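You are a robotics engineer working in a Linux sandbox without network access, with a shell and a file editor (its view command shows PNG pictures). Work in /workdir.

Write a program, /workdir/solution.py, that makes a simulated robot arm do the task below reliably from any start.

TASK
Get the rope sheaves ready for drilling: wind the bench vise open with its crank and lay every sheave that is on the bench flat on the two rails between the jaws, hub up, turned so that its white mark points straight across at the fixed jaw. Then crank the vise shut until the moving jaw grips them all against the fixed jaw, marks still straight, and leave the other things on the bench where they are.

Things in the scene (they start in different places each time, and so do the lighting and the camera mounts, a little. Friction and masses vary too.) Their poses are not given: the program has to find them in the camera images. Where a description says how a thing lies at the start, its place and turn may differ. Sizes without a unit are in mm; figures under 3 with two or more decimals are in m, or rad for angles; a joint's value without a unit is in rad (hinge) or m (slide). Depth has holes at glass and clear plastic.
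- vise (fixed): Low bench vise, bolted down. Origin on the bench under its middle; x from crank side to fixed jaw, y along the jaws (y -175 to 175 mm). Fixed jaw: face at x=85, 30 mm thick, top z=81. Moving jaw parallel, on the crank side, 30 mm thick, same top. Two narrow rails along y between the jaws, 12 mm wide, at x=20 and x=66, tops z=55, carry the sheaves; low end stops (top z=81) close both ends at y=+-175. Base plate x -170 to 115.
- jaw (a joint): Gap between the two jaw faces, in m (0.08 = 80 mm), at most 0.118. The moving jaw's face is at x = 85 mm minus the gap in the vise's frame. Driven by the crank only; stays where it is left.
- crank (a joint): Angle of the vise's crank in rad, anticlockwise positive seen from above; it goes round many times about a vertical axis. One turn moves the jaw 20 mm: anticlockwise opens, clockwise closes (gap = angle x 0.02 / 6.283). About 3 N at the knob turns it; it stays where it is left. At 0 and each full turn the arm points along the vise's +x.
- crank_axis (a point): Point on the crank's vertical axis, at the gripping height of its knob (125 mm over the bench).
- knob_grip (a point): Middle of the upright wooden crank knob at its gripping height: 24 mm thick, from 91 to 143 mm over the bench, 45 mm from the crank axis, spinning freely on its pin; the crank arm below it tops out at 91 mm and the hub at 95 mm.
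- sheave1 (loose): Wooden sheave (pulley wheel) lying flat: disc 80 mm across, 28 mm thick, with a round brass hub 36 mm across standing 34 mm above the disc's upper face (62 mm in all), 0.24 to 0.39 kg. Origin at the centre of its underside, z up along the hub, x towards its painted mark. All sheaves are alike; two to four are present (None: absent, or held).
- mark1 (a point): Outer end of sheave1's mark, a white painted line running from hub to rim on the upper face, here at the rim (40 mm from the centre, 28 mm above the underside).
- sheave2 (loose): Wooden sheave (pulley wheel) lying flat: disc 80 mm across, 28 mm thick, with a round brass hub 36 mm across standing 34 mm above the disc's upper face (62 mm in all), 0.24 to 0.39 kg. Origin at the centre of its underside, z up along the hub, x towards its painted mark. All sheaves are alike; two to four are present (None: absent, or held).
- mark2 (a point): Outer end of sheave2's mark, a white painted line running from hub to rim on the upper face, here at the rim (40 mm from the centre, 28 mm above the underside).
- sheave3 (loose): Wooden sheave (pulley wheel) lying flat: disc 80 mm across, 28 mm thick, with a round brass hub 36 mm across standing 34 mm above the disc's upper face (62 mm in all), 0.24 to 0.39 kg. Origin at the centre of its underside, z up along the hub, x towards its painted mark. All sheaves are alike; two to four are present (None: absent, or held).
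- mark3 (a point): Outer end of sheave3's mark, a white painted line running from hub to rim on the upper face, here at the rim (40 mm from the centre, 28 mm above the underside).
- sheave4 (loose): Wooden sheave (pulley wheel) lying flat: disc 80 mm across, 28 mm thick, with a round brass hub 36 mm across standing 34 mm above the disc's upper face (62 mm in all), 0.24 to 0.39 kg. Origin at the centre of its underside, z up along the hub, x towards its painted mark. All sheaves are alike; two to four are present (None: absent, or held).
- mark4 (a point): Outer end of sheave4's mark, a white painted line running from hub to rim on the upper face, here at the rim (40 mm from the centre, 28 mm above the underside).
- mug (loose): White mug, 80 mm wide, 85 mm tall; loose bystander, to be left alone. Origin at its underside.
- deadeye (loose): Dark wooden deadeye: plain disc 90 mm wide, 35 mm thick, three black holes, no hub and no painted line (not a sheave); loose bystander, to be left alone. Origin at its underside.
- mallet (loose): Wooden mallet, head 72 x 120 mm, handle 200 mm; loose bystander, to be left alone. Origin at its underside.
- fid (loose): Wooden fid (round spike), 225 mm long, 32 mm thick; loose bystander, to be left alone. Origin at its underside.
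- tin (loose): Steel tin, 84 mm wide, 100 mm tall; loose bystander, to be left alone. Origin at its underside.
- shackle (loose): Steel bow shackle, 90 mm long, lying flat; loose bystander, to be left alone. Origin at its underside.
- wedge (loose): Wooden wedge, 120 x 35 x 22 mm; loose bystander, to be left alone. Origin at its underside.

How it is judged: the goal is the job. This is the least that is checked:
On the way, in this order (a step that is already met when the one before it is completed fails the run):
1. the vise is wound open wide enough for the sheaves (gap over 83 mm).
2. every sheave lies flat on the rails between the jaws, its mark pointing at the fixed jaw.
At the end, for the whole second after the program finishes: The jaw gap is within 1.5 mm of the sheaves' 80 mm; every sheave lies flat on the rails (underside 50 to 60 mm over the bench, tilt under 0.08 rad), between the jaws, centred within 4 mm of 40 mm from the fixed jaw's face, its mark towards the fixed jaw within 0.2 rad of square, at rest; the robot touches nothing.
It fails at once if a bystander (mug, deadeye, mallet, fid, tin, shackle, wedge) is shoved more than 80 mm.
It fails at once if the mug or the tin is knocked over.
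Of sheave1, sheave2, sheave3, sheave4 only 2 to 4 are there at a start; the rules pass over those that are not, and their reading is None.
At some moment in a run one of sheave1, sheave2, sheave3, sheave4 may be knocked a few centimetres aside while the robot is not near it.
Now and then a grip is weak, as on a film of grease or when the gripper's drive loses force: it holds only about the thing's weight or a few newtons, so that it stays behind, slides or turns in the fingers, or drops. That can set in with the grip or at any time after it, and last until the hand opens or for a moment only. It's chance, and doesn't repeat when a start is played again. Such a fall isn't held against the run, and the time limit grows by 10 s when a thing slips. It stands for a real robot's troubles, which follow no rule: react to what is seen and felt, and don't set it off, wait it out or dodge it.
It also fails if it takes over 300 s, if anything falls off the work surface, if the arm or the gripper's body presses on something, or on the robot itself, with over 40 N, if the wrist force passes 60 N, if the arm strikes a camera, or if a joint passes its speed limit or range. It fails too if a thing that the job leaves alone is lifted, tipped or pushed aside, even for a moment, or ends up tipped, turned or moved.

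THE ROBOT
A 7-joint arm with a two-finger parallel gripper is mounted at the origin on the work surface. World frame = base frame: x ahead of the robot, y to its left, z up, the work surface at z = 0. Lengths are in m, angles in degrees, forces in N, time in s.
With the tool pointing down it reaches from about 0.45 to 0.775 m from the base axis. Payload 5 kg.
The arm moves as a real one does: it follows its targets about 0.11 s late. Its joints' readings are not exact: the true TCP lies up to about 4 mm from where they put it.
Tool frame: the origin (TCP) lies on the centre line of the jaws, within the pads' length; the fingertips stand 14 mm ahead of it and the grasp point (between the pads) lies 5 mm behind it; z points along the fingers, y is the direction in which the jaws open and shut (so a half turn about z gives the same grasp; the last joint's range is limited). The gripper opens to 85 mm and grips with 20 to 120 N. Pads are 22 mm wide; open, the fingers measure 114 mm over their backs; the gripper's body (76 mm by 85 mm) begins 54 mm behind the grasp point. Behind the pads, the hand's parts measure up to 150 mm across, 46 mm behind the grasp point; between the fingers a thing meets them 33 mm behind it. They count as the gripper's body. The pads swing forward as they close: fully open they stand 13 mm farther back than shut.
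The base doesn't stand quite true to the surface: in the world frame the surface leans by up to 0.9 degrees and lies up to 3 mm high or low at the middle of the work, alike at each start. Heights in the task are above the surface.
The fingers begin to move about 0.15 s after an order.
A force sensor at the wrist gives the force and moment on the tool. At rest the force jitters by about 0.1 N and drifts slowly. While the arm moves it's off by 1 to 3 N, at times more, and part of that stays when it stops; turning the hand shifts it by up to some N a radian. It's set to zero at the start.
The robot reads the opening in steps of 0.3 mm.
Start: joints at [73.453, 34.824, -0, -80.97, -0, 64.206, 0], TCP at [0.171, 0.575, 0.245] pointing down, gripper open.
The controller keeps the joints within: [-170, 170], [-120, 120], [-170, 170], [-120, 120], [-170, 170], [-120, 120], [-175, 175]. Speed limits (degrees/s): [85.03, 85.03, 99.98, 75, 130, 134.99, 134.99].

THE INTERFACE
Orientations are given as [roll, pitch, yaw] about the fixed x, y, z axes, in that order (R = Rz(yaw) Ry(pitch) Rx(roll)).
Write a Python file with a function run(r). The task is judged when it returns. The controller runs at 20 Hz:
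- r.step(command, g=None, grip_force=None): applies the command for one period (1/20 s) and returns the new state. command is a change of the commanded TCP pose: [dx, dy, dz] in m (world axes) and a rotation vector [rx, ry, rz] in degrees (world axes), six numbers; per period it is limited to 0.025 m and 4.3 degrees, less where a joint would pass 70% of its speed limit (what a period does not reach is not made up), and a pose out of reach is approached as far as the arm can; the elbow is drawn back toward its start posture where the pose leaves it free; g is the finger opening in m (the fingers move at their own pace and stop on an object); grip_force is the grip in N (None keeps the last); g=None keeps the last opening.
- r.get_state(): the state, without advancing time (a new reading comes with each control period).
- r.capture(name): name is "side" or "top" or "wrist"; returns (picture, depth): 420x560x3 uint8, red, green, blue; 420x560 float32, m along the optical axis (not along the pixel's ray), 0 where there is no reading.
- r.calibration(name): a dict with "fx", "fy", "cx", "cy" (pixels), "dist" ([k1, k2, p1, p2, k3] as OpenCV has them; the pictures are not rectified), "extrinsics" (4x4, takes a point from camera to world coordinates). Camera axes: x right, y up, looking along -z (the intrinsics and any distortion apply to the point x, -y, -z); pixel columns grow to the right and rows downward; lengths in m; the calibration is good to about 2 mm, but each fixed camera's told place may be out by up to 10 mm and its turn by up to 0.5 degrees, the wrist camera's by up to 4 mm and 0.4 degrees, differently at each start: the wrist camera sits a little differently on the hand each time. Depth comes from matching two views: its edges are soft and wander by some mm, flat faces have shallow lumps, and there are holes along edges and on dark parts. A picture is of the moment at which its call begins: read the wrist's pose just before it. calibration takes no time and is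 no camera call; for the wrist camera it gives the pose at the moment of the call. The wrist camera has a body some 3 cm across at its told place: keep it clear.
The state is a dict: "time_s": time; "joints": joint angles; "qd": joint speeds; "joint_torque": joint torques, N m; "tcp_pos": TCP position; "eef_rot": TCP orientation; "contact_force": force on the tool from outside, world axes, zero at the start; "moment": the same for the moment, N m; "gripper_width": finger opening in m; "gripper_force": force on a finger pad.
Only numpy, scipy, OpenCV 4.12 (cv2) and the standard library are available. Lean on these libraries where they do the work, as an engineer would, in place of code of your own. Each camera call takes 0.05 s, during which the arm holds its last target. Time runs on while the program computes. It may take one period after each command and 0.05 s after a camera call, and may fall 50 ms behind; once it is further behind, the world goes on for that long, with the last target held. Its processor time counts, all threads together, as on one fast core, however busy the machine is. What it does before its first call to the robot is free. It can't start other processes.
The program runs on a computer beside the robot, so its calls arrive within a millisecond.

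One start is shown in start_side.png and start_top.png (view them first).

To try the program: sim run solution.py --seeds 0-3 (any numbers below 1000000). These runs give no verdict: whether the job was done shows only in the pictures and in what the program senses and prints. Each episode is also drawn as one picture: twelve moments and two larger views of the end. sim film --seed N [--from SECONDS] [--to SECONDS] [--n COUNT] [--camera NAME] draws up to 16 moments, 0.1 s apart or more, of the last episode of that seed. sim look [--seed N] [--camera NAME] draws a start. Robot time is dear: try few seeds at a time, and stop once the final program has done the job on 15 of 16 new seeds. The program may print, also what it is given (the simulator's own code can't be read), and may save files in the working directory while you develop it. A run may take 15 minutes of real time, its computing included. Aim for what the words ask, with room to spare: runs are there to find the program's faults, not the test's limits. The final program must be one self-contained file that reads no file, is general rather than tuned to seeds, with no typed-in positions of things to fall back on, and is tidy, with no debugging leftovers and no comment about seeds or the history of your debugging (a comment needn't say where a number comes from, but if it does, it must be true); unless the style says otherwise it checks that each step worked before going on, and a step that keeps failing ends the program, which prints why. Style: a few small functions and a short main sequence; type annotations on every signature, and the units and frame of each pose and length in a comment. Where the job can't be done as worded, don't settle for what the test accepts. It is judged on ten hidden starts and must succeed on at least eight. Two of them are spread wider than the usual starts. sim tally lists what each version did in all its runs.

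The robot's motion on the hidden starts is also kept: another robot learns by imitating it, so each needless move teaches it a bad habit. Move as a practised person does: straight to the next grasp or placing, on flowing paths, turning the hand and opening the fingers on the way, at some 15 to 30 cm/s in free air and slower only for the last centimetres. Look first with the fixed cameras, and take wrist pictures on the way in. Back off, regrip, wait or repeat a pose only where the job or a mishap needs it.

View /workdir/start_side.png

View /workdir/start_top.png

```bash
cd /workdir; ls -la; sim --help; sim run --help; sim look --help; sim film --help; nproc; python3 -V
```

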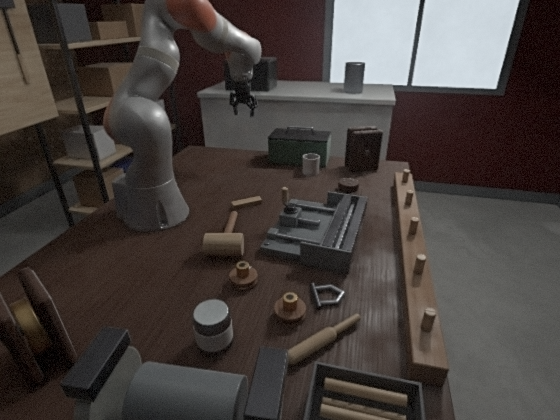

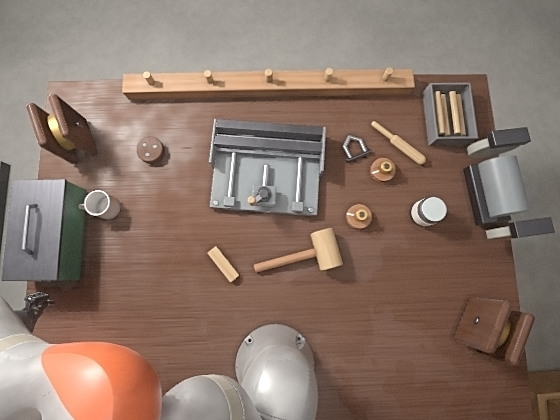

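```text
total 680
drwxr-xr-x  3 agent agent   4096 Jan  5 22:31 .
drwxr-xr-x 23 root  root    4096 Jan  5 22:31 ..
drwxr-xr-x  2 agent agent   4096 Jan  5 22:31 pics
-rw-r--r--  1 agent agent 357944 Jan  1  1970 start_side.png
-rw-r--r--  1 agent agent 322083 Jan  1  1970 start_top.png
usage: sim [-h] {run,look,film,tally} ...

positional arguments:
  {run,look,film,tally}

options:
  -h, --help            show this help message and exit
usage: sim run [-h] [--seeds SEEDS] [--film] program

positional arguments:
  program

options:
  -h, --help     show this help message and exit
  --seeds SEEDS
  --film
usage: sim look [-h] [--seed SEED] [--camera CAMERA]

options:
  -h, --help       show this help message and exit
  --seed SEED
  --camera CAMERA
usage: sim film [-h] [--seed SEED] [--from START] [--to STOP] [--n N]
                [--camera CAMERA]

options:
  -h, --help       show this help message and exit
  --seed SEED
  --from START
  --to STOP
  --n N
  --camera CAMERA
4
Python 3.13.15
```

```bash
cd /workdir; for s in 0 1 2 3 4 5 6 7 8; do sim look --seed $s --camera top; done; sim look --seed 0 --camera wrist; ls pics; python3 -c "import cv2,scipy,matplotlib;print('ok')"; sim tally
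```

```text
picture: /workdir/pics/look_1.png
picture: /workdir/pics/look_2.png
picture: /workdir/pics/look_3.png
picture: /workdir/pics/look_4.png
picture: /workdir/pics/look_5.png
picture: /workdir/pics/look_6.png
picture: /workdir/pics/look_7.png
picture: /workdir/pics/look_8.png
picture: /workdir/pics/look_9.png
picture: /workdir/pics/look_10.png
look_1.png
look_10.png
look_2.png
look_3.png
look_4.png
look_5.png
look_6.png
look_7.png
look_8.png
look_9.png
no runs yet
Traceback (most recent call last):
  File "<string>", line 1, in <module>
    import cv2,scipy,matplotlib;print('ok')
    ^^^^^^^^^^^^^^^^^^^^^^^^^^^
ModuleNotFoundError: No module named 'matplotlib'
```

```bash
cd /workdir; python3 -c "
import cv2,numpy as np
I=[cv2.imread(f'pics/look_{i}.png') for i in range(1,10)]
print(I[0].shape)
cv2.imwrite('m.png',np.vstack([np.hstack(I[i:i+3]) for i in (0,3,6)]))"
```

View /workdir/m.png

View /workdir/pics/look_10.png

```text
(420, 560, 3)
```

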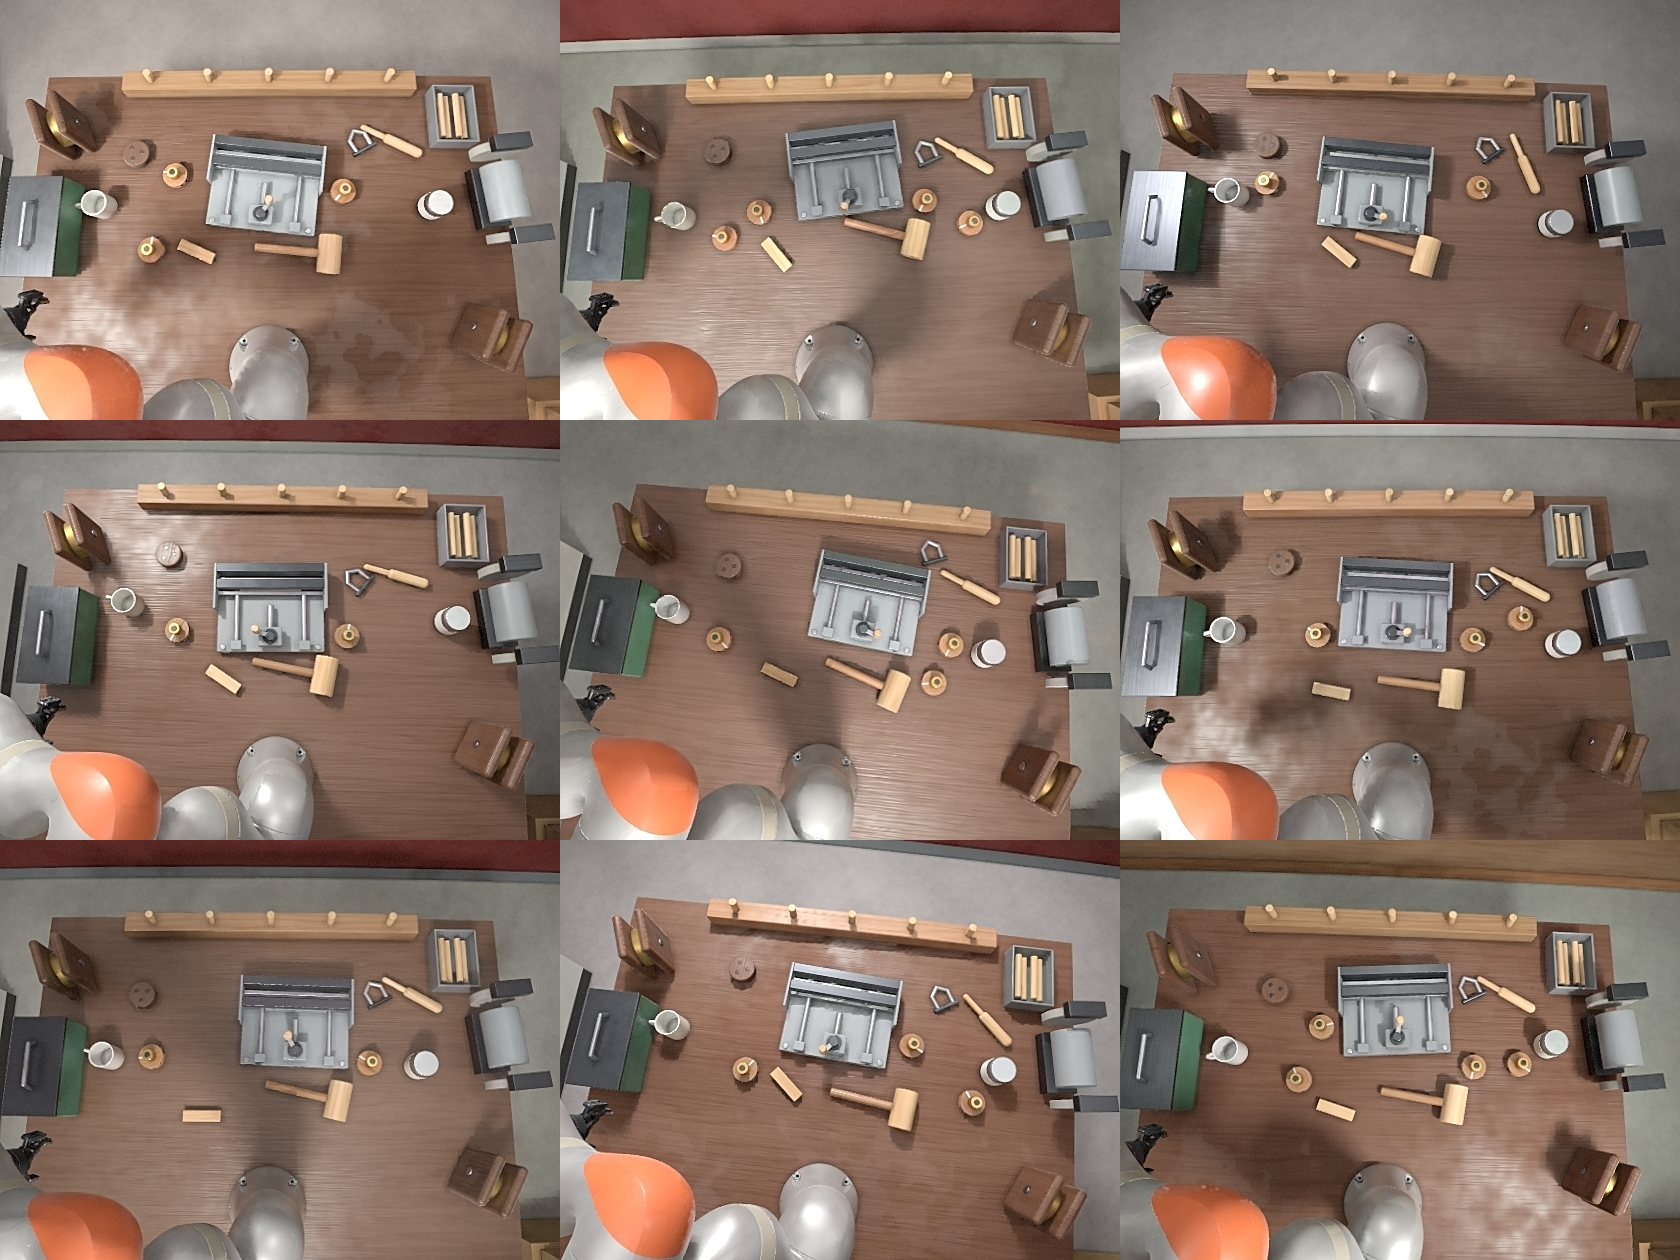

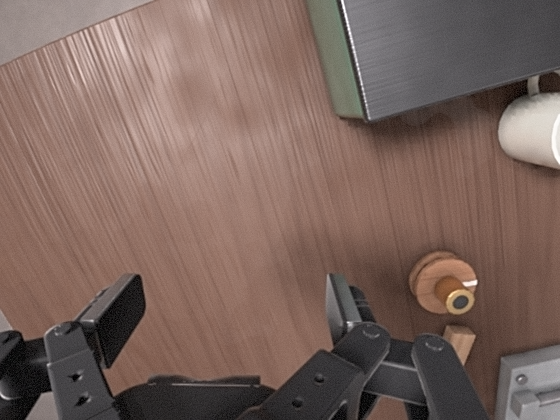

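```bash
cd /workdir; mkdir -p d; cat > probe.py <<'E'
import numpy as np, pickle, time
def run(r):
    o={'s':r.get_state()}
    for n in ('top','side','wrist'):
        o[n]=(r.calibration(n),)+tuple(r.capture(n))
    o['top2']=(r.calibration('top'),)+tuple(r.capture('top'))
    print(o['s']); 
    for n in ('top','side','wrist'): print(n,o[n][0])
    pickle.dump(o,open('d/p_%d.pkl'%(time.time_ns()),'wb'))
E
sim run probe.py --seeds 0; for s in 1 2 4 7 8; do sim run probe.py --seeds $s | tail -3|cut -c1-200; done; ls d; sim tally
```

```text
seed 0: ran (1.5 s)
  peaks (forces smoothed over 0.04 s; joint_speed as a share of its limit): {'wrist_N': 0.02, 'joint_speed': 0.0}
  printed:
    {'time_s': 0.0, 'joints': array([ 7.34514750e+01,  3.48234257e+01,  3.29590429e-03, -8.09697166e+01,
           -2.36400321e-06,  6.42011814e+01,  3.24880129e-03]), 'qd': array([-0.04952373, -0.0425302 , -0.02640671, -0.03187155,  0.02146623,
            0.05126304,  0.01375968]), 'joint_torque': array([ 3.52323451e-02, -5.79309491e+01, -3.80865773e-01,  2.40596137e+01,
           -6.40117703e-01, -2.67956958e-02,  2.87972157e-02]), 'tcp_pos': array([0.17087054, 0.57517304, 0.2453353 ]), 'eef_rot': array([-1.79998120e+02, -5.67622514e-03,  7.34509327e+01]), 'contact_force': array([0., 0., 0.]), 'moment': array([-0.00136607, -0.00088362, -0.00205479]), 'gripper_force': 0.0, 'gripper_width': 0.08552599999999999}
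    top {'fx': 373.9464115857247, 'fy': 373.9464115857247, 'cx': 280.2658921615456, 'cy': 200.41004962440013, 'dist': array([-0.03726363,  0.        ,  0.        ,  0.        ,  0.        ]), 'extrinsics': array([[-0.01011577,  0.982557  , -0.18568632,  0.29329623],
           [-0.99985381, -0.00737885,  0.01542467, -0.01758488],
           [ 0.01378547,  0.18581521,  0.982488  ,  1.22071345],
           [ 0.        ,  0.        ,  0.        ,  1.        ]])}
    side {'fx': 346.49188005684186, 'fy': 346.49188005684186, 'cx': 275.36669687025426, 'cy': 208.49013929595807, 'dist': array([-0.02834931,  0.        ,  0.        ,  0.        ,  0.        ]), 'extrinsics': array([[ 0.9697864 , -0.12248713,  0.21097689,  0.74367834],
           [ 0.24395103,  0.48160078, -0.84175328, -0.99017973],
           [ 0.00149731,  0.86778891,  0.49693074,  0.66371978],
           [ 0.        ,  0.        ,  0.        ,  1.        ]])}
    wrist {'fx': 317.0367400378288, 'fy': 317.0367400378288, 'cx': 280.7782333920456, 'cy': 209.94740952517486, 'dist': array([-0.07095055,  0.        ,  0.        ,  0.        ,  0.        ]), 'extrinsics': array([[ 9.58297107e-01,  2.71879111e-01,  8.80250118e-02,
             2.16014626e-01],
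           [-2.85773551e-01,  9.12093619e-01,  2.93970590e-01,
             6.44784119e-01],
           [-3.62588650e-04, -3.06866387e-01,  9.51752536e-01,
             3.72825911e-01],
           [ 0.00000000e+00,  0.00000000e+00,  0.00000000e+00,
             1.00000000e+00]])}
1 run
           [ 0.00000000e+00,  0.00000000e+00,  0.00000000e+00,
             1.00000000e+00]])}
1 run
           [ 0.00000000e+00,  0.00000000e+00,  0.00000000e+00,
             1.00000000e+00]])}
1 run
           [ 0.00000000e+00,  0.00000000e+00,  0.00000000e+00,
             1.00000000e+00]])}
1 run
           [ 0.00000000e+00,  0.00000000e+00,  0.00000000e+00,
             1.00000000e+00]])}
1 run
           [ 0.00000000e+00,  0.00000000e+00,  0.00000000e+00,
             1.00000000e+00]])}
1 run
p_1799188552393670297.pkl
p_1799188557062049972.pkl
p_1799188560970125106.pkl
p_1799188565207579418.pkl
p_1799188569152848740.pkl
p_1799188572990424358.pkl
version 1, probe.py: 6 runs, on seeds 0-2,4,7-8; peak wrist force 0 N, highest fall 0 mm
The program as it stands hasn't run.
```

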